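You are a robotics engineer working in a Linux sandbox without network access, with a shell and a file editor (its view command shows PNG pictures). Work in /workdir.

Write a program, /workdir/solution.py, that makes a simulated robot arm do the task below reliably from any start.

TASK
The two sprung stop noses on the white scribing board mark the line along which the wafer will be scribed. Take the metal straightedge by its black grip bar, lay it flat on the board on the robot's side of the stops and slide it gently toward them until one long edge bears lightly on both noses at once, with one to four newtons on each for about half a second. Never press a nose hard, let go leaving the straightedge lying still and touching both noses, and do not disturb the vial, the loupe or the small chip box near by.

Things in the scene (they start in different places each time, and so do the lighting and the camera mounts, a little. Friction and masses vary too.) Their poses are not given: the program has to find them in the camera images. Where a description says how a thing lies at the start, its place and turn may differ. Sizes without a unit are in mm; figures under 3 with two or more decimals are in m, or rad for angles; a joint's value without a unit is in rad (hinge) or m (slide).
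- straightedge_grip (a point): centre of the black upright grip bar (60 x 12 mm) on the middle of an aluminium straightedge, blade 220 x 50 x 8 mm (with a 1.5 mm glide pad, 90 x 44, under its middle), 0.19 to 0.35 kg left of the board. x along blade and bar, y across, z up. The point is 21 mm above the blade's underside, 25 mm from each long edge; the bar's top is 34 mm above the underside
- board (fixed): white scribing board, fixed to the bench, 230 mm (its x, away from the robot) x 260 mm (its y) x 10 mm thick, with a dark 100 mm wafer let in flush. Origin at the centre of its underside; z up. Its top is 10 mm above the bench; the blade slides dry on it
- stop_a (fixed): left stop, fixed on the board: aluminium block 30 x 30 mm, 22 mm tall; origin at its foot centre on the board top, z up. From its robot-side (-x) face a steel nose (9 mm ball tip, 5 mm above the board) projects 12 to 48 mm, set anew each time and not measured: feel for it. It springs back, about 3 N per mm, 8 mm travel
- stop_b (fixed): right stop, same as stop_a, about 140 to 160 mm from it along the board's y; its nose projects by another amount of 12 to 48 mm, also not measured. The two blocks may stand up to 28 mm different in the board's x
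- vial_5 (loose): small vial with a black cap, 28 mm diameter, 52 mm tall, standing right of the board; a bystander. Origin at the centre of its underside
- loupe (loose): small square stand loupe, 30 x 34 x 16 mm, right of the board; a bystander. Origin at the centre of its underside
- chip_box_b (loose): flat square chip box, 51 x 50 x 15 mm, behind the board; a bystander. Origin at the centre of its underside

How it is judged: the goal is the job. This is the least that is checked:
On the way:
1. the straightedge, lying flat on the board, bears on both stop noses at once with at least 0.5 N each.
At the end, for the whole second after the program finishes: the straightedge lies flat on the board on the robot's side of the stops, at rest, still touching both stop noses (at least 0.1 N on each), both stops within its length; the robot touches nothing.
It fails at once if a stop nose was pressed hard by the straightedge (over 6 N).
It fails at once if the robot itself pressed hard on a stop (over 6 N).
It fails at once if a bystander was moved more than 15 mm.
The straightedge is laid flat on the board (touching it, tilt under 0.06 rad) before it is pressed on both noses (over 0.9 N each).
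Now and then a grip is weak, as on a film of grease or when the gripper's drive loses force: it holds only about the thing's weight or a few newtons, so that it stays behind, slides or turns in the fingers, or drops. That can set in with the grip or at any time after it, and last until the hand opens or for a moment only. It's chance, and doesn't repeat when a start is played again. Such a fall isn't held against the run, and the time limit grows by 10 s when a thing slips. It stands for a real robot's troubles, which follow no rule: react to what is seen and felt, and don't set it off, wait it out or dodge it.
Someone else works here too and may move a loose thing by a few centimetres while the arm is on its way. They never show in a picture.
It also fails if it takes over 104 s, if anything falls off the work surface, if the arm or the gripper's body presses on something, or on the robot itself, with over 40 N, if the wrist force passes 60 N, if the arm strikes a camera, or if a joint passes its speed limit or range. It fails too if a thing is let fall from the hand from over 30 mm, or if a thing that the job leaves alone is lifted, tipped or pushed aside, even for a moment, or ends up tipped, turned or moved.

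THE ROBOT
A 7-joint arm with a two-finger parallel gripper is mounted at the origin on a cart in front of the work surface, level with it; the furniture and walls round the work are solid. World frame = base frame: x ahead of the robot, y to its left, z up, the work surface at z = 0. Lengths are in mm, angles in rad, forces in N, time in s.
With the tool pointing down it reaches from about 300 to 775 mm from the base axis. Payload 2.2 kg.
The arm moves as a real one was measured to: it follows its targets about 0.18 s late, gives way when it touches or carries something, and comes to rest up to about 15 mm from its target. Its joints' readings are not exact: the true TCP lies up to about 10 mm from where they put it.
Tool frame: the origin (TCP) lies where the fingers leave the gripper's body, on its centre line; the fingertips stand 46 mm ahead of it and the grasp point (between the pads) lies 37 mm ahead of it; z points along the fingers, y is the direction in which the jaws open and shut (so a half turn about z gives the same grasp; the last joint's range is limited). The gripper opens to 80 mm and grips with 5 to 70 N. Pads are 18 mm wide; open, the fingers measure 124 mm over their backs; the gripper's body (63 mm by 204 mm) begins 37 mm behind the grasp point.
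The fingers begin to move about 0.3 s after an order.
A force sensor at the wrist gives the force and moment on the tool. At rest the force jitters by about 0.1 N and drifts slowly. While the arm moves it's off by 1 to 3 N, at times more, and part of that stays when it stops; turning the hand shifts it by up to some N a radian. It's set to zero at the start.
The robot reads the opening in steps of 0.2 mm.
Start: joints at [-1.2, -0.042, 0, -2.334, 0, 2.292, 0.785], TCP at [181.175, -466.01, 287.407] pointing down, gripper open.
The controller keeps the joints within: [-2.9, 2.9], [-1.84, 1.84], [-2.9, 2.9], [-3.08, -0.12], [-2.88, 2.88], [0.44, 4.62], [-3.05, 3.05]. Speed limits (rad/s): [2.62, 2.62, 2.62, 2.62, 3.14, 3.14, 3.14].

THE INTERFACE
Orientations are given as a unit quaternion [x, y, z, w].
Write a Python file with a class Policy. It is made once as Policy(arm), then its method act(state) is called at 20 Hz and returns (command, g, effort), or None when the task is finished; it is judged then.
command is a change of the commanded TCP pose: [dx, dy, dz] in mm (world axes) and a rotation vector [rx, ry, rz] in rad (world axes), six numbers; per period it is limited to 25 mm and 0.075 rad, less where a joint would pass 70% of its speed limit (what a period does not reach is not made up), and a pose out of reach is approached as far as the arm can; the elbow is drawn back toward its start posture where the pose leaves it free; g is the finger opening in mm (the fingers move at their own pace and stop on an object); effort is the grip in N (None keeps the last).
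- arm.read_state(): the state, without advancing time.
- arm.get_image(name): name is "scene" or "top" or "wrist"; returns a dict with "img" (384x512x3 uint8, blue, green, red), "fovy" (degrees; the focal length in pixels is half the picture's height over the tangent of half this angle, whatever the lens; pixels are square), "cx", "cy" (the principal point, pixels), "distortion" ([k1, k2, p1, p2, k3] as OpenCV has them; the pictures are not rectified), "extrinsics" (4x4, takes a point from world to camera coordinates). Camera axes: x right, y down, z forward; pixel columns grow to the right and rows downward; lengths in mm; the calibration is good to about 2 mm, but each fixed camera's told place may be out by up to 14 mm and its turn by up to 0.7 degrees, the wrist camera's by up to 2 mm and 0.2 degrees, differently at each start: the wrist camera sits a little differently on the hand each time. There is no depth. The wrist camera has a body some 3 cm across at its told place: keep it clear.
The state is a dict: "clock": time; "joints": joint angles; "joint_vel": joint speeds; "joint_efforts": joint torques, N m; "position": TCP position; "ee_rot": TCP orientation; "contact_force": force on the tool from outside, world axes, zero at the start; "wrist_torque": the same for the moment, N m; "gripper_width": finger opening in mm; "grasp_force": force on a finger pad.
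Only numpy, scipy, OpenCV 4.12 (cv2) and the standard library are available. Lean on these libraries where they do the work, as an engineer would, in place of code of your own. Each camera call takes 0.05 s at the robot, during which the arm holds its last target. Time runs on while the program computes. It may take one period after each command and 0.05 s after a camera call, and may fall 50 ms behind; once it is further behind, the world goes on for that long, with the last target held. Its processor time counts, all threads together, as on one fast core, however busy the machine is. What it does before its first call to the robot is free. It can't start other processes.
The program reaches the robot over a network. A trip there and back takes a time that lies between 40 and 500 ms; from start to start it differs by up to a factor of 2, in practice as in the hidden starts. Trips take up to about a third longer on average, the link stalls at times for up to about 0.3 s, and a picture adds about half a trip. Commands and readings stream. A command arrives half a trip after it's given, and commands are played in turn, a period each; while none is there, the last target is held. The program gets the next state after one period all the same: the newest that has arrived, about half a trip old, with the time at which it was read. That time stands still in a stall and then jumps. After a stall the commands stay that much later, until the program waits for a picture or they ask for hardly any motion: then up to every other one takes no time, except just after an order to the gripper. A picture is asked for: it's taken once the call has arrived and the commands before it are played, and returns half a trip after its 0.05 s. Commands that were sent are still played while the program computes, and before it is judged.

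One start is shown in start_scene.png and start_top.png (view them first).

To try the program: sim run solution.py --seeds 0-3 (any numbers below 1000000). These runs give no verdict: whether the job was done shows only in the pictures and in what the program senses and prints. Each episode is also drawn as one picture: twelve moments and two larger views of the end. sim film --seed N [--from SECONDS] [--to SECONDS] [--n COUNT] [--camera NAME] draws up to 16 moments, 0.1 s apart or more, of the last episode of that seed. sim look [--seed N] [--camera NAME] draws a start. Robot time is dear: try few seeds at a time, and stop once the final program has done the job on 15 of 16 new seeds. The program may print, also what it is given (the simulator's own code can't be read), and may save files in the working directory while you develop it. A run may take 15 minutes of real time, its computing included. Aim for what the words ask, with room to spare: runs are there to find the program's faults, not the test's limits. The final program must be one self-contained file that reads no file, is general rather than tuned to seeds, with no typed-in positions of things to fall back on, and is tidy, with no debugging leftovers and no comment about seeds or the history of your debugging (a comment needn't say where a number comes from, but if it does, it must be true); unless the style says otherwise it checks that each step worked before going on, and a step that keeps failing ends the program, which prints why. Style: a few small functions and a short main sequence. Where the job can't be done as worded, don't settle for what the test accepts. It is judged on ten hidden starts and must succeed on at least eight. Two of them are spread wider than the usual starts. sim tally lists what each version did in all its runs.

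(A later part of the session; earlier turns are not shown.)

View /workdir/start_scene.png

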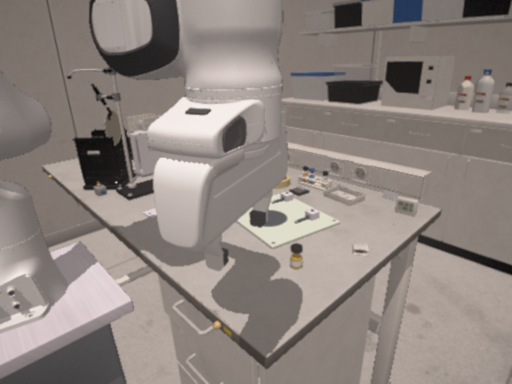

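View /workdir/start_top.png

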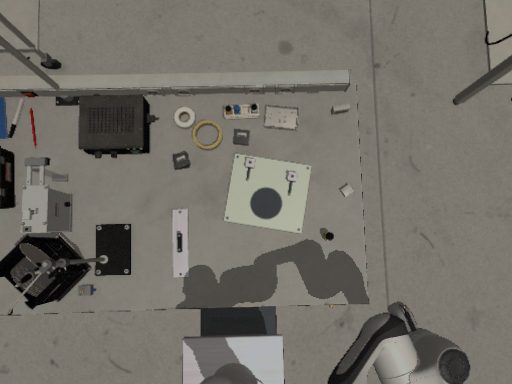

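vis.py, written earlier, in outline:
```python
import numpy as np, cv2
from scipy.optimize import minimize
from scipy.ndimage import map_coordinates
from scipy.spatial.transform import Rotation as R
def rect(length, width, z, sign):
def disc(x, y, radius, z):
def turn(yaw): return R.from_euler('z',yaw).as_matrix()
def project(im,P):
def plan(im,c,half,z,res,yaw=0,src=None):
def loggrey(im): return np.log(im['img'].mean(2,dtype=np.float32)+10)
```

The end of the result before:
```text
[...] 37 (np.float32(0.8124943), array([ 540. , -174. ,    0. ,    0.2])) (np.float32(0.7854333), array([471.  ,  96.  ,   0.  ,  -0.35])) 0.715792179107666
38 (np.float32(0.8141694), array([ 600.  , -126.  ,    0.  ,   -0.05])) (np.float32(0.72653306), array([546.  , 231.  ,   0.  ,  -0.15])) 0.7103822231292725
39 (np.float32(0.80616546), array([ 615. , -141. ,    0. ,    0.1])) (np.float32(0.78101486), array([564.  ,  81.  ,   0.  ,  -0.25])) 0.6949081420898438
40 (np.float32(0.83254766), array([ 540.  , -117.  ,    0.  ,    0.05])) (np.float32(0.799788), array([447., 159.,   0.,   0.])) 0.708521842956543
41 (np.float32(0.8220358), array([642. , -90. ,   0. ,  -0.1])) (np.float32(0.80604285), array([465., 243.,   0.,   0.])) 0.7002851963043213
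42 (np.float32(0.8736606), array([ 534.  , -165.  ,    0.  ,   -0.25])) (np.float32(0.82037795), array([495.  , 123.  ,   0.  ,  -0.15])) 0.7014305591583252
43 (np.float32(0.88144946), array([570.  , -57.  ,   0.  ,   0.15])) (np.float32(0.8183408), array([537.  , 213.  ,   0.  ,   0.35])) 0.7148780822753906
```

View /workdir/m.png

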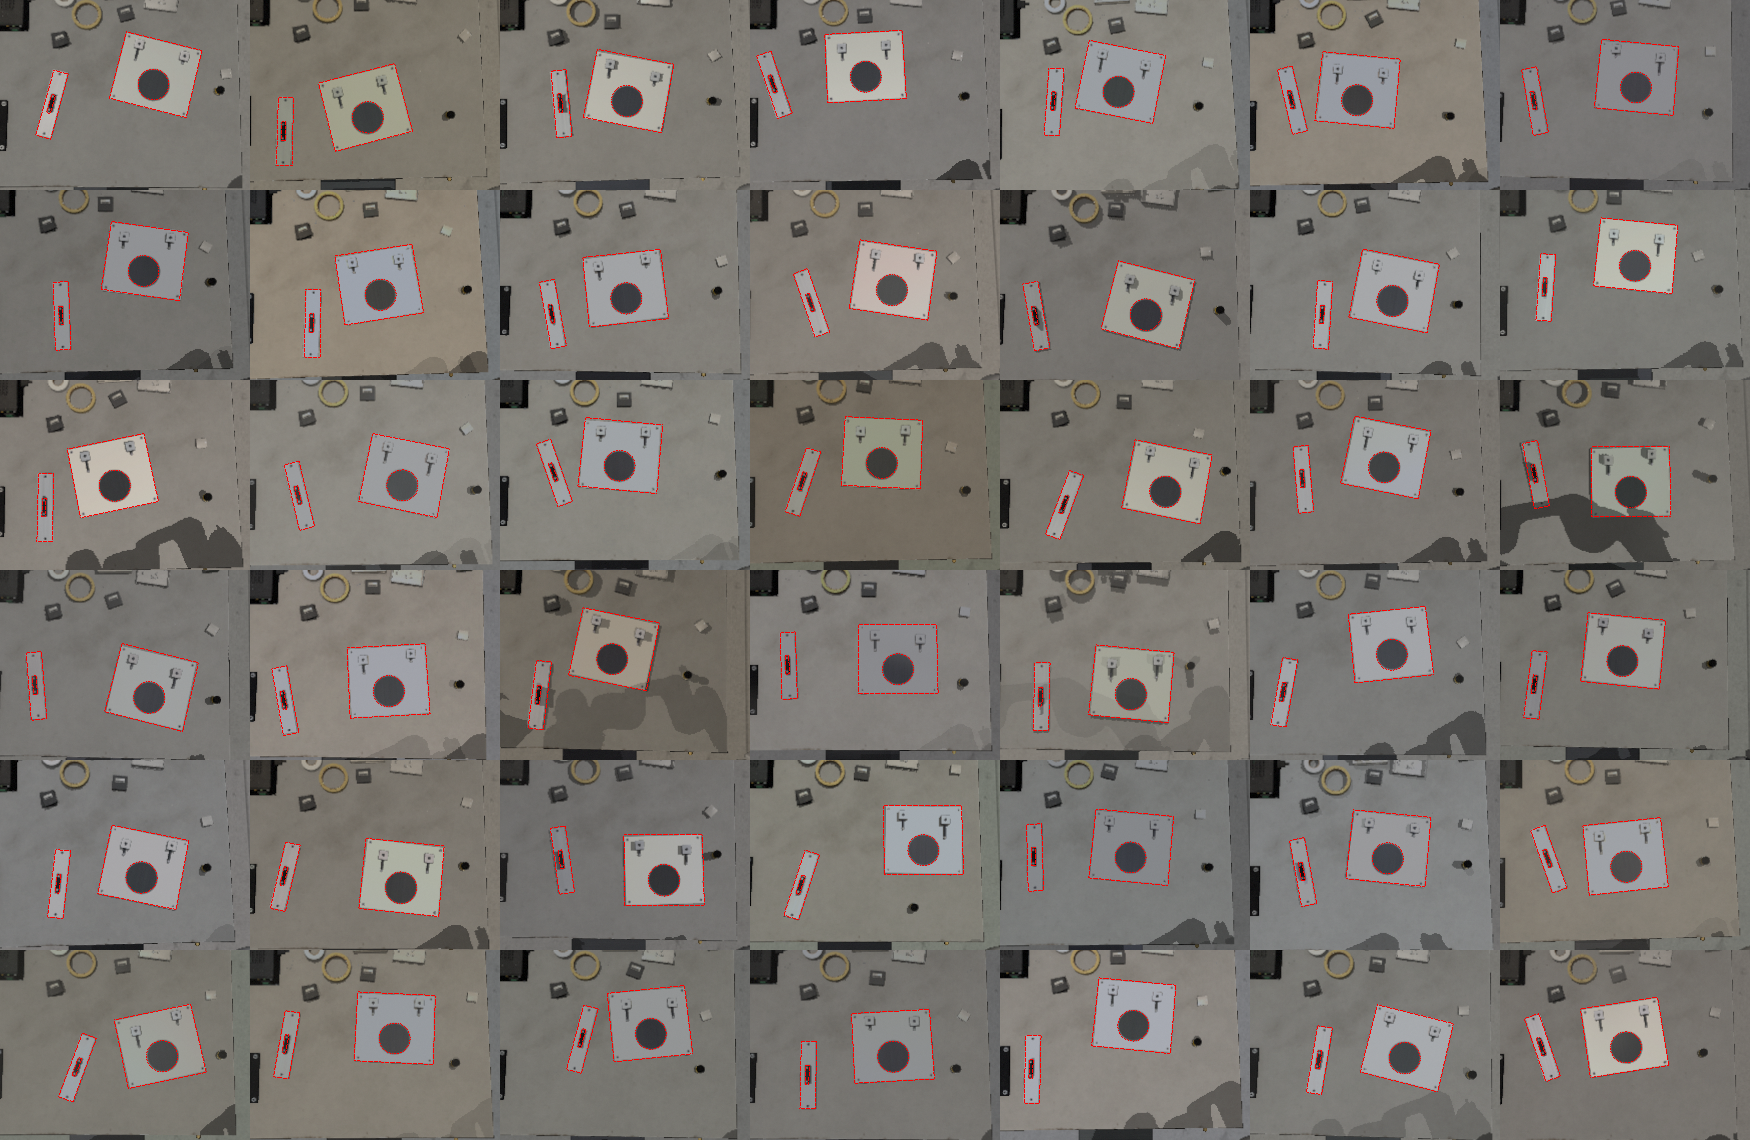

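```bash
cd /workdir; (cat vis.py; sed -n '1,/def main/p' e1.py | sed 's/e1_/e2_/'; cat <<'E'
        top=s.snap('top')
        _,b=search(top,BOARD,(540,0),(330,510),np.arange(-.6,.61,.05))
        _,r=search(top,RULE,(540,0),(330,510),np.arange(-.8,.81,.05))
        for o,p,y,T in ((b,[30,-5,230],np.pi/2,3.5),(b,[45,0,170],np.pi/2,1),(r,[0,0,200],0,2.5),(r,[0,0,110],0,1)):
            yield from s.go(o[:3]+turn(o[3])@p,down(y+o[3]),T); yield from s.wait(.7); s.snap('wrist')
E
) > e2.py; for s in 1 20 23 32; do sim run e2.py --seeds $s; done
cat > v3.py <<'E'
import pickle,glob,cv2,numpy as np
cv2.imwrite('m.png',np.vstack([np.hstack([i[1]['img'] for i in pickle.load(open(f,'rb'))[1][1:]]) for f in sorted(glob.glob('d/e2*'))]))
E
python3 v3.py
```

View /workdir/m.png

```text
seed 1: ran (14.27 s, 0.8 s of it while the program computed)
  peaks (forces smoothed over 0.04 s; joint_speed as a share of its limit): {'wrist_N': 0.64, 'joint_speed': 0.46}
seed 1 drawn, picture: /workdir/pics/film_2_1.png
1 run
seed 20: ran (14.33 s, 0.8 s of it while the program computed)
  peaks (forces smoothed over 0.04 s; joint_speed as a share of its limit): {'wrist_N': 0.6, 'joint_speed': 0.37}; upsets: ['straightedge was moved 26 mm at 8.6 s']
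seed 20 drawn, picture: /workdir/pics/film_3_20.png
1 run
seed 23: ran (14.27 s, 0.78 s of it while the program computed)
  peaks (forces smoothed over 0.04 s; joint_speed as a share of its limit): {'wrist_N': 0.63, 'joint_speed': 0.38}; upsets: ['straightedge was moved 27 mm at 8.5 s']
seed 23 drawn, picture: /workdir/pics/film_4_23.png
1 run
seed 32: ran (13.78 s, 0.79 s of it while the program computed)
  peaks (forces smoothed over 0.04 s; joint_speed as a share of its limit): {'wrist_N': 0.69, 'joint_speed': 0.38}
seed 32 drawn, picture: /workdir/pics/film_5_32.png
1 run
```

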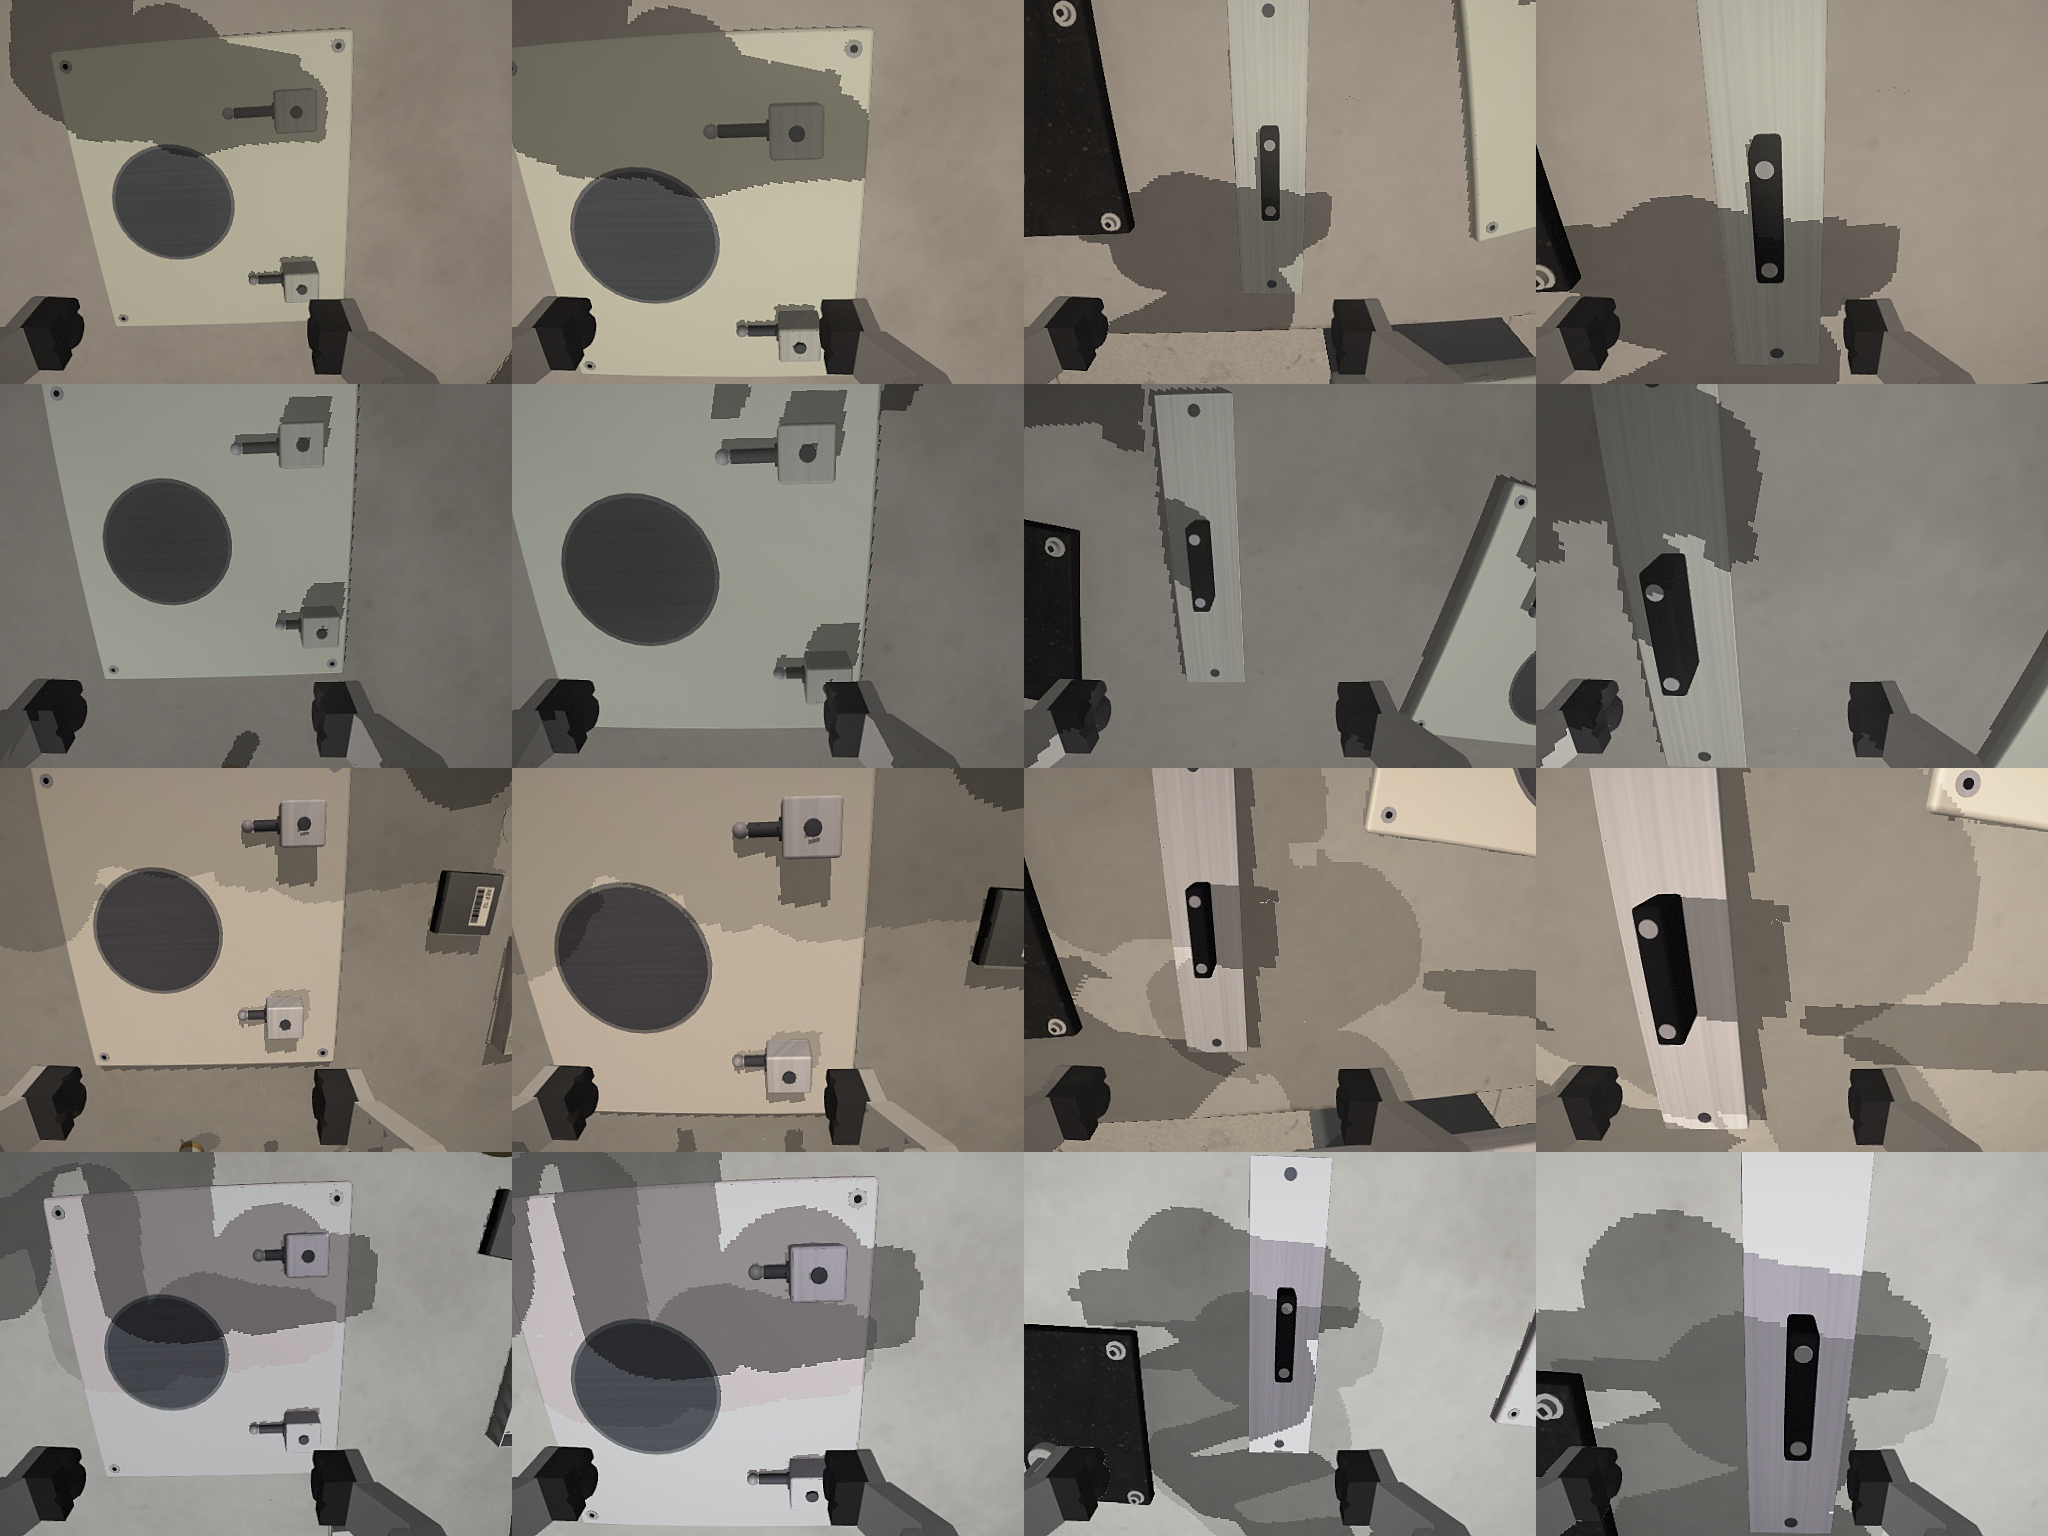

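```bash
cd /workdir; cat >> vis.py <<'E'

def edge_score(im,L,edges,reach):
    u=project(im,np.stack([edges[...,:3]+reach*edges[...,3:],edges[...,:3]-reach*edges[...,3:]]))
    a,b=map_coordinates(L,[u[...,1],u[...,0]],order=1,cval=np.nan)
    d=np.nan_to_num(a-b); return d/(np.abs(d)+0.15)
def place(o,p): 
    T=turn(p[3]).T; return np.c_[o[:,:3]@T+p[:3],o[:,3:]@T]
def refine(im,model,pose):
    L=loggrey(im); unit=np.array([1,1,2,0.01]); E=np.vstack(model)
    for reach in (4,2,1):
        cost=lambda q:-edge_score(im,L,place(E,pose+q*unit),reach).mean()
        r=minimize(cost,np.zeros(4),method='Nelder-Mead',options=dict(initial_simplex=np.vstack([np.zeros(4),reach*np.eye(4)]),xatol=.05,fatol=1e-3))
        pose=pose+r.x*unit
    return -r.fun,pose
E
cat > v3.py <<'E'
import pickle,glob,cv2,numpy as np,time
from vis import *
np.set_printoptions(precision=3,suppress=True,linewidth=200)
O=[];Q=[]
for f in sorted(glob.glob('d/e2*')):
    I=[i[1] for i in pickle.load(open(f,'rb'))[1]]
    _,b=search(I[0],BOARD,(540,0),(330,510),np.arange(-.6,.61,.05))
    _,r=search(I[0],RULE,(540,0),(330,510),np.arange(-.8,.81,.05))
    print(b,r)
    for im in I[1:3]:
        t=time.time();s,p=search(im,BOARD,b,(170,180),b[3]+np.arange(-.06,.07,.03)); s2,p2=refine(im,BOARD,p); print('B',s,p,s2,p2,time.time()-t)
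        if im is I[1]: O.append(plan(im,p2,(120,135),p2[2]+15,.5,p2[3])[0][::-1,::-1])
    for im in I[3:]:
        s,p=search(im,RULE,r,(170,120),r[3]+np.arange(-.3,.31,.03),2); s2,p2=refine(im,RULE,p); print('R',s,p,s2,p2)
        if im is I[3]: Q+=[plan(im,p2,(120,33.5),p2[2]+z,.25,p2[3])[0][::-1,::-1] for z in (9.5,35.5)]
O=np.hstack(O);Q=np.hstack(Q)
cv2.imwrite('m.png',np.vstack([O[:,:Q.shape[1]],Q]))
E
python3 v3.py
```

View /workdir/m.png

```text
[462.  -30.    0.    0.2] [390.   231.     0.    -0.05]
B 0.7889524 [475.   -57.     0.     0.23] 0.4680007994174957 [475.42  -58.414  -0.438   0.239] 0.05685091018676758
B 0.6438756 [475.   -57.     0.     0.23] 0.360323429107666 [473.455 -58.285   1.343   0.237] 0.06081032752990723
R 0.7252229 [408.   213.     0.    -0.02] 0.5248841047286987 [404.057 214.094  -5.208  -0.017]
R 0.710968 [406.   215.     0.    -0.02] 0.43223369121551514 [405.874 215.073  -0.978  -0.013]
[ 498. -120.    0.    0.] [528.  195.    0.    0.2]
B 0.76368284 [ 508.   -114.      0.      0.03] 0.4888840615749359 [ 506.772 -115.358   -0.854    0.024] 0.06267738342285156
B 0.65623945 [ 508.   -114.      0.      0.03] 0.30536606907844543 [ 506.104 -113.345   -0.053    0.034] 0.06531357765197754
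R 0.7564651 [522.   221.     0.     0.23] 0.5979202389717102 [522.524 221.739   0.481   0.232]
R 0.5693758 [522.   221.     0.     0.23] 0.47272706031799316 [522.118 222.865  -0.011   0.24 ]
[573.  -66.    0.   -0.2] [417.  177.    0.   -0.1]
B 0.7894286 [577.  -69.    0.   -0.2] 0.5221692323684692 [577.413 -69.969  -0.131  -0.184] 0.05733084678649902
B 0.65818816 [577.  -69.    0.   -0.2] 0.38399168848991394 [576.597 -70.017   0.501  -0.182] 0.057370662689208984
R 0.7351829 [441.   199.     0.    -0.07] 0.5427142977714539 [441.602 200.608   1.979  -0.064]
R 0.49420208 [439.   199.     0.    -0.07] 0.5049192905426025 [440.181 201.828   0.769  -0.062]
[558.  -81.    0.   -0.1] [528.   240.     0.     0.05]
B 0.7987602 [ 562.   -117.      0.     -0.07] 0.4845394194126129 [ 562.22  -115.952   -0.315   -0.077] 0.05276989936828613
B 0.6717371 [ 562.   -117.      0.     -0.07] 0.3813224136829376 [ 561.368 -115.2      1.355   -0.076] 0.059816837310791016
R 0.74055815 [536.   210.     0.     0.05] 0.5733352899551392 [538.614 210.978   4.457   0.046]
R 0.75036967 [542.   212.     0.     0.05] 0.5122968554496765 [540.404 211.802   4.047   0.047]
```

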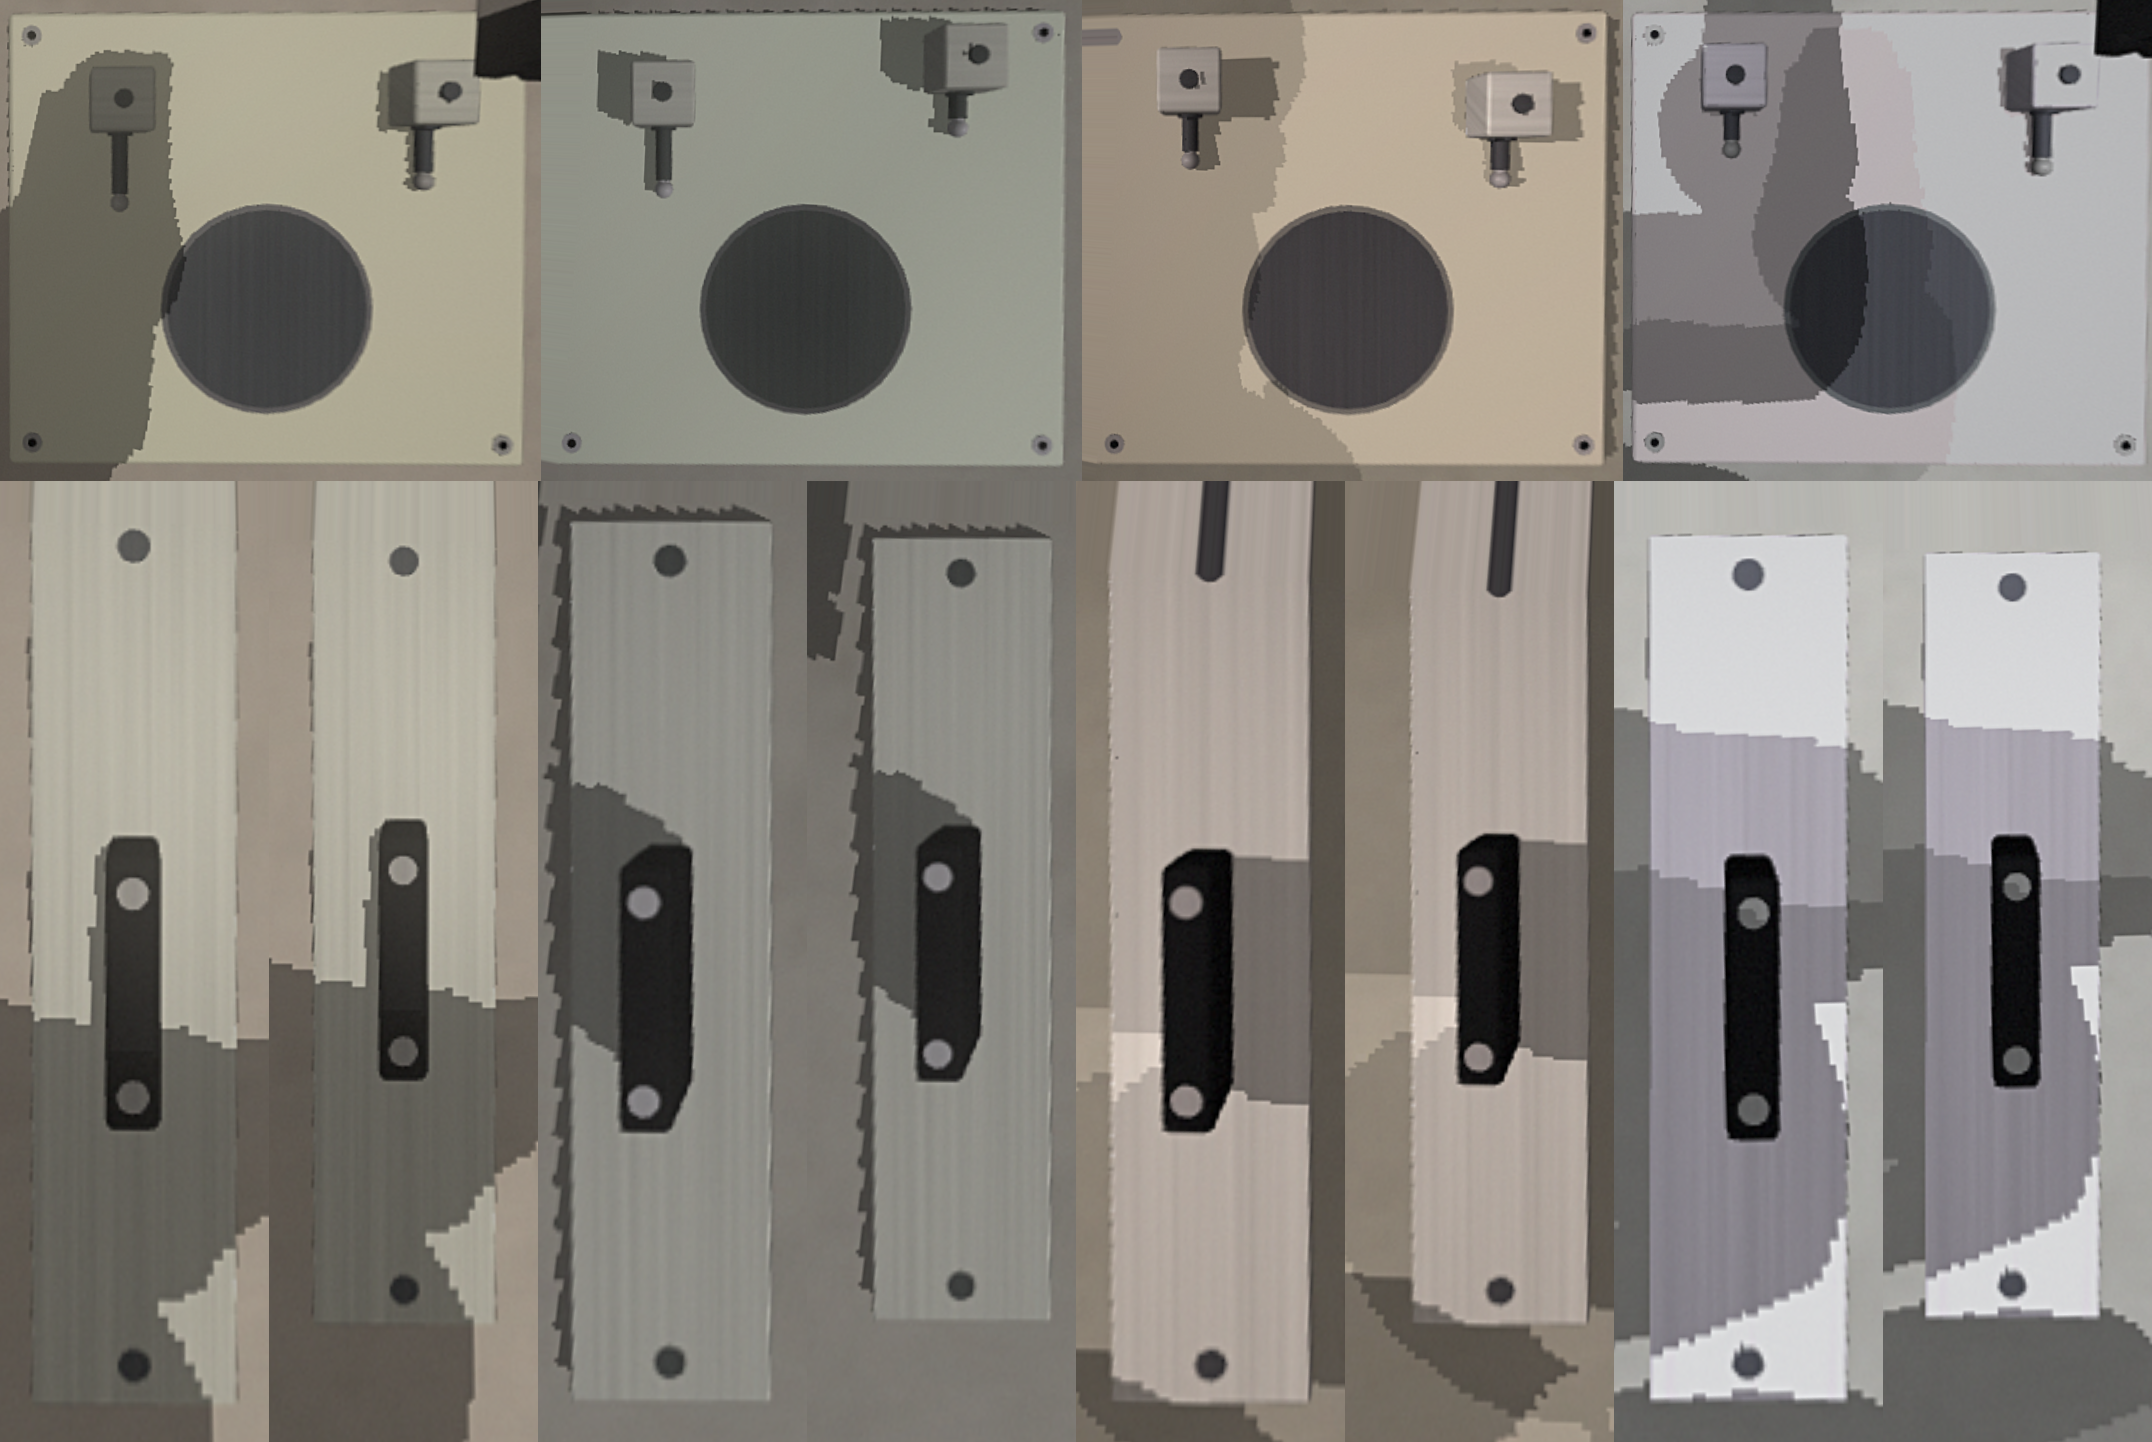

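```bash
cd /workdir; cat > solution.py <<'E'
"""Lay a straightedge on the scribing board and slide it lightly against two sprung noses.

The cameras find the things; touch finds the heights and the noses. The last stretch is
pushed by the grip bar with slack jaws, so that the blade can swivel and share the load
between the noses. The load is then taken off slowly, so that the springs don't kick it away.

Units are mm, rad, N and s. The pose of a thing is [x, y, z, yaw].
"""
from collections import deque

import cv2
import numpy as np
from scipy.ndimage import map_coordinates
from scipy.optimize import minimize
from scipy.spatial.transform import Rotation

DT = 0.05
UP = np.array([0.0, 0.0, 1.0])
FINGERTIP = 46.0        # ahead of the TCP
BOARD_TOP = 10.0
BLADE_TOP = 9.5         # above what the straightedge lies on
BAR_TOP = 35.5
BLADE_HALF_WIDTH = 25.0
BAR_WIDTH = 12.0
BALL_RADIUS = 4.5
NOSE_HEIGHT = BOARD_TOP + 5.0
STOP_TOP = BOARD_TOP + 22.0
JAWS_OPEN = 44.0
JAWS_SLACK = 20.0
GRIP_FORCE = 40.0
LAY_GAP = 12.0          # between blade and noses when it is laid down
PRESS_FORCE = 4.4       # on both noses together
TRIES = 4


class Failed(Exception):
    """A step did not work."""


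# ---------------------------------------------------------------- seeing
# An outline is an array of rows [point, normal], with the normal toward the brighter side.

def rectangle(length, width, z, dark):
    rows = [(t, s * width / 2, z, 0, s, 0) for t in np.arange(2 - length / 2, length / 2, 4) for s in (-1, 1)]
    rows += [(s * length / 2, t, z, s, 0, 0) for t in np.arange(2 - width / 2, width / 2, 4) for s in (-1, 1)]
    return np.array(rows) * np.repeat([1, 1 if dark else -1], 3)


def discs(xs, radius, z, dark, count=24):
    angles = np.linspace(0, 2 * np.pi, count, endpoint=False)
    out = np.c_[np.cos(angles), np.sin(angles), np.zeros(count)]
    return np.vstack([np.c_[[x, 0, z] + radius * out, out if dark else -out] for x in xs])


BOARD = [rectangle(230, 260, BOARD_TOP, False), discs([-35], 53, BOARD_TOP, True, 100)]
STOP = [discs([0], 5, STOP_TOP, True)]
BLADE = rectangle(220, 50, BLADE_TOP, False)
RULE = [BLADE, rectangle(60, BAR_WIDTH, BAR_TOP, True)]
RULE_MARKS = [BLADE, discs([-100, 100], 4, BLADE_TOP, True), discs([-22, 22], 3.75, BAR_TOP, False)]


def turn(yaw):
    return Rotation.from_euler("z", yaw)


def at(pose, offset):
    """World position of points given in the frame of a pose."""
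    return pose[:3] + turn(pose[3]).apply(offset)


def placed(outline, pose):
    return np.c_[at(pose, outline[:, :3]), turn(pose[3]).apply(outline[:, 3:])]


class View:
    """One picture, as log brightness so that edges count the same in light and in shadow."""

    def __init__(self, shot):
        self.shot = shot
        self.grey = np.log(shot["img"].mean(axis=2, dtype=np.float32) + 10)

    def sample(self, points):
        """Brightness at world points; NaN outside the picture."""
        shot = self.shot
        focal = len(self.grey) / 2 / np.tan(np.radians(shot["fovy"]) / 2)
        extrinsics = np.asarray(shot["extrinsics"])
        ray = points @ extrinsics[:3, :3].T + extrinsics[:3, 3]
        x, y = ray[..., 0] / ray[..., 2], ray[..., 1] / ray[..., 2]
        scale = focal * (1 + shot["distortion"][0] * np.minimum(x * x + y * y, 2))
        return map_coordinates(self.grey, [y * scale + shot["cy"], x * scale + shot["cx"]], order=1, cval=np.nan)

    def contrast(self, outline, reach):
        """Step in brightness across each point of an outline, from -1 to 1."""
        points, across = outline[:, :3], reach * outline[:, 3:]
        step = np.nan_to_num(self.sample(points + across) - self.sample(points - across))
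        return step / (np.abs(step) + 0.15)

    def search(self, model, around, half_size, yaw_span, cell):
        """Best score and pose of a model over a grid of places and turns about a pose."""
        axes = [np.arange(-half, half + 1, cell) for half in half_size]
        grid = np.stack(np.meshgrid(*axes, [0.0], indexing="ij"), axis=-1)[:, :, 0]
        grid = at(around, grid.reshape(-1, 3)).reshape(grid.shape)
        fields = []
        for outline in model:
            plan = cv2.GaussianBlur(self.sample(grid + outline[0, 2] * UP), (3, 3), 0.8)
            slope = np.nan_to_num(np.gradient(plan))
            fields.append(slope / (np.hypot(*slope) + 0.02))
        best = (-np.inf, around)
        for yaw in np.linspace(-yaw_span, yaw_span, 1 + int(2 * yaw_span * 60 / cell)):
            score = 0
            for outline, field in zip(model, fields):
                turned = placed(outline, np.array([0, 0, 0, yaw]))
                cells = np.rint(turned[:, :2] / cell).astype(int)
                middle = np.abs(cells).max(axis=0)
                for axis in (0, 1):
                    kernel = np.zeros(2 * middle + 1, np.float32)
                    np.add.at(kernel, tuple((cells + middle).T), turned[:, 3 + axis] / len(outline) / len(model))
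                    score = score + cv2.filter2D(field[axis], -1, kernel, borderType=cv2.BORDER_CONSTANT)
            peak = np.unravel_index(score.argmax(), score.shape)
            if score[peak] > best[0]:
                best = (score[peak], np.r_[grid[peak], around[3] + yaw])
        return best

    def refine(self, model, pose):
        """Score and pose, height included, of the model's best fit near a pose."""
        outline, unit = np.vstack(model), np.array([1, 1, 2, 0.01])
        for reach in (4, 2, 1):
            simplex = np.vstack([np.zeros(4), reach * np.eye(4)])
            fit = minimize(lambda q: -self.contrast(placed(outline, pose + q * unit), reach).mean(), simplex[0],
                           method="Nelder-Mead", options={"initial_simplex": simplex, "xatol": 0.05, "fatol": 1e-3})
            pose = pose + fit.x * unit
        return -fit.fun, pose


def sure(match, least, what):
    score, pose = match
    if score < least:
        raise Failed(f"cannot see {what} (match {score:.2f})")
    return pose


def find_ball(view, stop):
    """Score and centre of a nose's ball: a round end, brighter than the dark shaft behind it."""
    ball = discs([0], BALL_RADIUS, NOSE_HEIGHT, False)
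    front, neck = ball[ball[:, 0] < 0], ball[ball[:, 0] > 0.8 * BALL_RADIUS]
    shaft = np.array([(x, 3.7 * s, NOSE_HEIGHT, 0, s, 0) for x in (5, 6, 7, 8) for s in (-1, 1)])
    outline = np.vstack([front, neck, shaft])
    best = (-np.inf, None)
    for length in np.arange(10, 51, 0.5):
        for side in (-1, 0, 1):
            pose = np.r_[at(stop, [BALL_RADIUS - 15 - length, side, 0]), stop[3]]
            parts = np.split(view.contrast(placed(outline, pose), 1.0), [len(front), len(front) + len(neck)])
            score = (np.abs(parts[0]).mean() + parts[1].mean() + parts[2].mean()) / 3
            if score > best[0]:
                best = (score, pose[:3])
    return best


# ---------------------------------------------------------------- moving and feeling

def pointing_down(yaw):
    return turn(yaw) * Rotation.from_euler("x", np.pi)


class Robot:
    """Moves the point between the fingertips. The motions are generators of commands."""

    def __init__(self, arm):
        self.arm = arm
        self.forces = deque(maxlen=200)
        self.sense(arm.read_state())
        self.target, self.target_rot = self.tip, self.rot
        self.jaws = self.state["gripper_width"]

    def sense(self, state):
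        self.state = state
        self.rot = Rotation.from_quat(state["ee_rot"])
        self.tip = state["position"] + self.rot.apply(FINGERTIP * UP)
        self.forces.append(state["contact_force"])

    def force(self, periods):
        return np.mean(list(self.forces)[-periods:], axis=0)

    def holding(self):
        return abs(self.state["gripper_width"] - BAR_WIDTH) < 3

    def look(self, camera="wrist"):
        return View(self.arm.get_image(camera))

    def step(self, shift=(0, 0, 0), twist=(0, 0, 0)):
        """The command that shifts the fingertips' target and turns the hand about it."""
        rot = Rotation.from_rotvec(twist) * self.target_rot
        swing = self.target_rot.apply(FINGERTIP * UP) - rot.apply(FINGERTIP * UP)
        self.target, self.target_rot = self.target + shift, rot
        return np.r_[shift + swing, twist]

    def wait(self, seconds):
        for _ in range(round(seconds / DT)):
            yield self.step()

    def rest(self):
        """Wait until the commands under way are played and the arm stands still."""
        start, trail = self.state["clock"], deque(maxlen=5)
        while self.state["clock"] < start + 3:
            trail.append((self.state["clock"], self.tip))
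            then, where = trail[0]
            if then > start + 0.6 and np.linalg.norm(self.tip - where) < 3 * (self.state["clock"] - then):
                return
            yield self.step()

    def travel(self, shift, twist=np.zeros(3), speed=200):
        seconds = max(0.4 + np.linalg.norm(shift) / speed, 0.4 + np.linalg.norm(twist) / 0.9)
        progress = (1 - np.cos(np.linspace(0, np.pi, 1 + round(seconds / DT)))) / 2
        for share in np.diff(progress):
            yield self.step(share * np.asarray(shift), share * twist)

    def move(self, tip, yaw, speed=200):
        yield from self.travel(tip - self.target, (pointing_down(yaw) * self.target_rot.inv()).as_rotvec(), speed)

    def errors(self, tip, yaw):
        return tip - self.tip, (pointing_down(yaw) * self.rot.inv()).as_rotvec()

    def steer(self, tip, yaw, along=np.zeros(3), speed=0):
        """One period of trimming away the arm's sag, except along a direction in which it moves."""
        shift, twist = self.errors(tip, yaw)
        shift = shift - along * (along @ shift)
        return self.step(DT * (np.clip(0.9 * shift, -10, 10) + speed * along), DT * 0.9 * twist)

    def settle(self, tip, yaw, tolerance, seconds=3):
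        for _ in range(round(seconds / DT)):
            shift, twist = self.errors(tip, yaw)
            if np.linalg.norm(shift) < tolerance and np.linalg.norm(twist) < 0.012 * tolerance:
                return
            yield self.steer(tip, yaw)

    def descend(self, tip, yaw, speed, limit=4.0):
        """Go down to a point; stop early and return True if the hand meets something."""
        free = self.force(6)[2]
        for _ in range(round(((self.tip[2] - tip[2] + 20) / speed + 1) / DT)):
            if self.force(3)[2] > free + limit:
                return True
            if self.tip[2] < tip[2]:
                break
            yield self.steer(tip, yaw, -UP, speed)
        return False

    def set_jaws(self, width):
        self.jaws = width
        start = self.state["clock"]
        while self.state["clock"] < start + 2.0:
            if abs(self.state["gripper_width"] - width) < 1 or (width < BAR_WIDTH and self.state["grasp_force"] > GRIP_FORCE / 2):
                return
            yield self.step()


# ---------------------------------------------------------------- the job

def survey(robot):
    """Rough poses of the board and the straightedge, from anywhere within the arm's reach."""
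    view = robot.look("top")
    reach = np.array([540.0, 0, 0, 0]), (330, 540)
    board = sure(view.search(BOARD, *reach, 0.7, 3), 0.45, "the board")
    rule = sure(view.search(RULE, *reach, 0.9, 3), 0.45, "the straightedge")
    return board, rule


def look_from(robot, tip, yaw):
    yield from robot.move(tip, yaw)
    yield from robot.rest()
    return robot.look()


def find_line(robot, board):
    """Pose of the straightedge when it touches both noses, its y pointing away from them."""
    yaw = board[3] + np.pi / 2
    view = yield from look_from(robot, at(board, [55, -15, 190]), yaw)
    board = sure(view.search(BOARD, board, (180, 190), 0.1, 3), 0.4, "the board from close by")
    board = view.refine(BOARD, board)[1]
    balls = []
    for side in (1, -1):
        around = np.r_[at(board, [75, 75 * side, 0]), board[3]]
        stop = sure(view.search(STOP, around, (40, 28), 0, 1), 0.6, "a stop")
        close = yield from look_from(robot, at(stop, [-20, -55, 100]), yaw)
        stop = sure(close.search(STOP, stop, (16, 16), 0, 0.5), 0.6, "a stop from close by")
        balls.append(sure(find_ball(close, stop), 0.35, "a nose"))
    span = balls[0] - balls[1]
    line = np.r_[np.mean(balls, axis=0), np.arctan2(span[1], span[0])]
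    print("board", board, "balls", balls, np.linalg.norm(span))
    return np.r_[at(line, [0, BALL_RADIUS + BLADE_HALF_WIDTH, BOARD_TOP]), line[3]]


def find_rule(view, guess, slack, yaw_span):
    rough = sure(view.search(RULE, guess, (115 + slack, 60 + slack), yaw_span, 2), 0.3, "the straightedge")
    m = view.refine(RULE_MARKS, rough)
    print("rule", m)
    return sure(m, 0.2, "the straightedge's markings")


def pick(robot, rule):
    yield from robot.set_jaws(JAWS_OPEN)
    view = yield from look_from(robot, at(rule, [15, 0, 170]), rule[3])
    rule = find_rule(view, rule, 70, 0.5)
    view = yield from look_from(robot, at(rule, [0, 0, 65]), rule[3])
    rule = find_rule(view, rule, 40, 0.3)
    yield from robot.settle(at(rule, [0, 0, 55]), rule[3], 3)
    if (yield from robot.descend(at(rule, [0, 0, BLADE_TOP + 14]), rule[3], 20)):
        raise Failed("the fingers met something")
    yield from robot.settle(at(rule, [0, 0, BLADE_TOP + 6]), rule[3], 1.5)
    robot.look()
    yield from robot.set_jaws(0)
    yield from robot.wait(0.3)
    print("grip", robot.state["gripper_width"], robot.state["grasp_force"])
    yield from robot.travel(50 * UP, speed=60)
    yield from robot.rest()
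    robot.look()


def lay(robot, line):
    spot = at(line, [0, LAY_GAP, BLADE_TOP])
    yield from robot.move(spot + 45 * UP, line[3], 130)
    yield from robot.rest()
    yield from robot.settle(spot + 35 * UP, line[3], 2)
    robot.look()
    if not (yield from robot.descend(spot - 8 * UP, line[3], 10)):
        raise Failed("no board")
    yield from robot.set_jaws(JAWS_SLACK)
    yield from robot.wait(0.4)
    if not (yield from robot.descend(spot - 8 * UP, line[3], 5, 3)):
        raise Failed("no blade")
    yield from robot.wait(0.4)
    spot[2] = robot.tip[2] + 3
    yield from robot.settle(spot, line[3], 0.8)
    robot.look()
    return spot


def press(robot, line, spot):
    ahead = turn(line[3]).apply([0, -1, 0])
    yield from robot.wait(0.5)
    zero = robot.force(10)
    load = lambda n: (zero - robot.force(n)) @ ahead
    for _ in range(400):
        if load(3) > 2.5:
            break
        yield robot.steer(spot, line[3], ahead, 2.5)
    for _ in range(6):
        yield from robot.wait(1.0)
        print("load", load(6))
        if load(6) > 4.5:
            break
        yield from robot.travel(ahead * 0.7)
    robot.look()
    for _ in range(200):
        yield robot.step(-ahead * DT * 1.5)
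    robot.look()
    yield from robot.set_jaws(JAWS_OPEN)
    yield from robot.travel(80 * UP, speed=80)
    yield from robot.rest()
    for _ in range(6):
        robot.look()
        yield from robot.wait(0.7)


def main(robot):
    board, rule = survey(robot)
    line = yield from find_line(robot, board)
    yield from pick(robot, rule)
    spot = yield from lay(robot, line)
    yield from press(robot, line, spot)


class Policy:
    def __init__(self, arm):
        cv2.setNumThreads(1)
        self.robot = Robot(arm)
        self.commands = main(self.robot)

    def act(self, state):
        self.robot.sense(state)
        try:
            return next(self.commands), self.robot.jaws, GRIP_FORCE
        except StopIteration:
            return None
        except Failed as why:
            print("Giving up:", why)
            return None
E
cat > wrap.txt <<'E'

import pickle, time as _t
np.set_printoptions(precision=3,suppress=True,linewidth=200)
_P=Policy
class Policy(_P):
    def __init__(s,arm):
        s.log=[]; s.im=[]
        class A:
            def read_state(_): return arm.read_state()
            def get_image(_,n):
                i=arm.get_image(n); s.im.append((n,i,dict(s.robot.state))); return i
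        super().__init__(A())
    def act(s,st):
        try: r=super().act(st)
        except Exception:
            import traceback; print(traceback.format_exc()); r=None
        g=s.commands; names=[]
        while g is not None and getattr(g,'gi_frame',None): names.append(g.gi_code.co_name); g=g.gi_yieldfrom
        s.log.append((dict(st),s.robot.tip,s.robot.target,s.robot.jaws,'/'.join(names[1:])))
        if r is None: pickle.dump((s.log,s.im),open('d/r_%d.pkl'%int(_t.time()*1000),'wb'))
        return r
E
cat > t1.py <<'E'
import pickle,glob,time
from solution import *
np.set_printoptions(precision=3,suppress=True,linewidth=200)
for f in sorted(glob.glob('d/e2*')):
    I=[View(i[1]) for i in pickle.load(open(f,'rb'))[1]]
    class Rb: look=lambda s,n:I[0]
    t=time.time();b,r=survey(Rb());print(time.time()-t)
    for v in I[1:3]:
        m=v.search(BOARD,b,(180,190),.1,3); m2=v.refine(BOARD,m[1]); B=m2[1]; print(m,m2)
        for side in (1,-1):
            s=v.search(STOP,np.r_[at(B,[75,75*side,0]),B[3]],(40,28),0,1); t=time.time();n=find_ball(v,s[1]); print('  ',s[0],turn(-B[3]).apply(s[1][:3]-B[:3]),n[0],np.linalg.norm(n[1]-s[1][:3])-10.5,time.time()-t)
    for v in I[3:]: find_rule(v,r,70,.5)
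E
python3 t1.py
```

```text
0.9036386013031006
(np.float32(0.7886534), array([474.039, -59.19 ,   0.   ,   0.25 ])) (np.float64(0.5373175740242004), array([475.492, -58.246,  -0.316,   0.239]))
   0.8632983 [69. 75.  0.] 0.7350084 39.49999999999999 0.025254011154174805
   0.9172592 [ 72. -77.   0.] 0.6345638 32.51162633521317 0.025185346603393555
(np.float32(0.6511029), array([474.039, -59.19 ,   0.   ,   0.25 ])) (np.float64(0.4190365970134735), array([474.459, -58.058,   1.198,   0.237]))
   0.8809879 [69. 76.  0.] 0.74329966 39.010099979701096 0.02565598487854004
   0.9140443 [ 73. -77.   0.] 0.5204656 32.00000000000002 0.02576923370361328
rule (np.float64(0.5696696639060974), array([406.355, 214.094,  -1.082,  -0.02 ]))
rule (np.float64(0.46384984254837036), array([403.932, 215.186,  -2.21 ,  -0.014]))
0.8770506381988525
(np.float32(0.7450569), array([ 507.  , -115.  ,    0.  ,    0.05])) (np.float64(0.5439758896827698), array([ 506.537, -114.253,   -0.15 ,    0.021]))
   0.9103138 [72. 74.  0.] 0.72280425 35.5108682813094 0.025148868560791016
   0.9189441 [ 90. -74.   0.] 0.65079826 22.01538097577822 0.024432897567749023
(np.float32(0.63854885), array([ 507.  , -115.  ,    0.  ,    0.05])) (np.float64(0.417434960603714), array([ 506.39 , -113.482,    0.606,    0.024]))
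   0.90934396 [72. 73.  0.] 0.713095 35.50000000000002 0.025125503540039062
   0.67942303 [ 66. -61.   0.] 0.03436076 40.50980297942745 0.0266573429107666
rule (np.float64(0.7289791703224182), array([521.955, 222.109,   0.271,   0.233]))
rule (np.float64(0.5458158850669861), array([519.056, 223.065,  -1.163,   0.236]))
0.8883001804351807
(np.float32(0.7729555), array([578.086, -71.112,   0.   ,  -0.2  ])) (np.float64(0.5451881289482117), array([577.132, -70.458,  -0.681,  -0.184]))
   0.9231438 [78. 82.  0.] 0.7728588 26.99999999999998 0.024304866790771484
   0.9300357 [ 67. -74.   0.] 0.6431251 25.99999999999997 0.024305343627929688
(np.float32(0.6416172), array([575.146, -70.516,   0.   ,  -0.2  ])) (np.float64(0.42996034026145935), array([576.135, -70.52 ,  -0.178,  -0.183]))
   0.91416204 [79. 83.  0.] 0.7716858 28.012984823303405 0.025350093841552734
   0.93617344 [ 67. -75.   0.] 0.54666543 26.013696060519536 0.02510666847229004
rule (np.float64(0.6768388748168945), array([439.645, 201.283,   0.2  ,  -0.061]))
rule (np.float64(0.09869801253080368), array([398.861, 176.217,  12.255,  -0.06 ]))
Traceback (most recent call last):
  File "/workdir/t1.py", line 12, in <module>
    for v in I[3:]: find_rule(v,r,70,.5)
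                    ~~~~~~~~~^^^^^^^^^^^
  File "/workdir/solution.py", line 296, in find_rule
    return sure(m, 0.2, "the straightedge's markings")
  File "/workdir/solution.py", line 138, in sure
    raise Failed(f"cannot see {what} (match {score:.2f})")
solution.Failed: cannot see the straightedge's markings (match 0.10)
```

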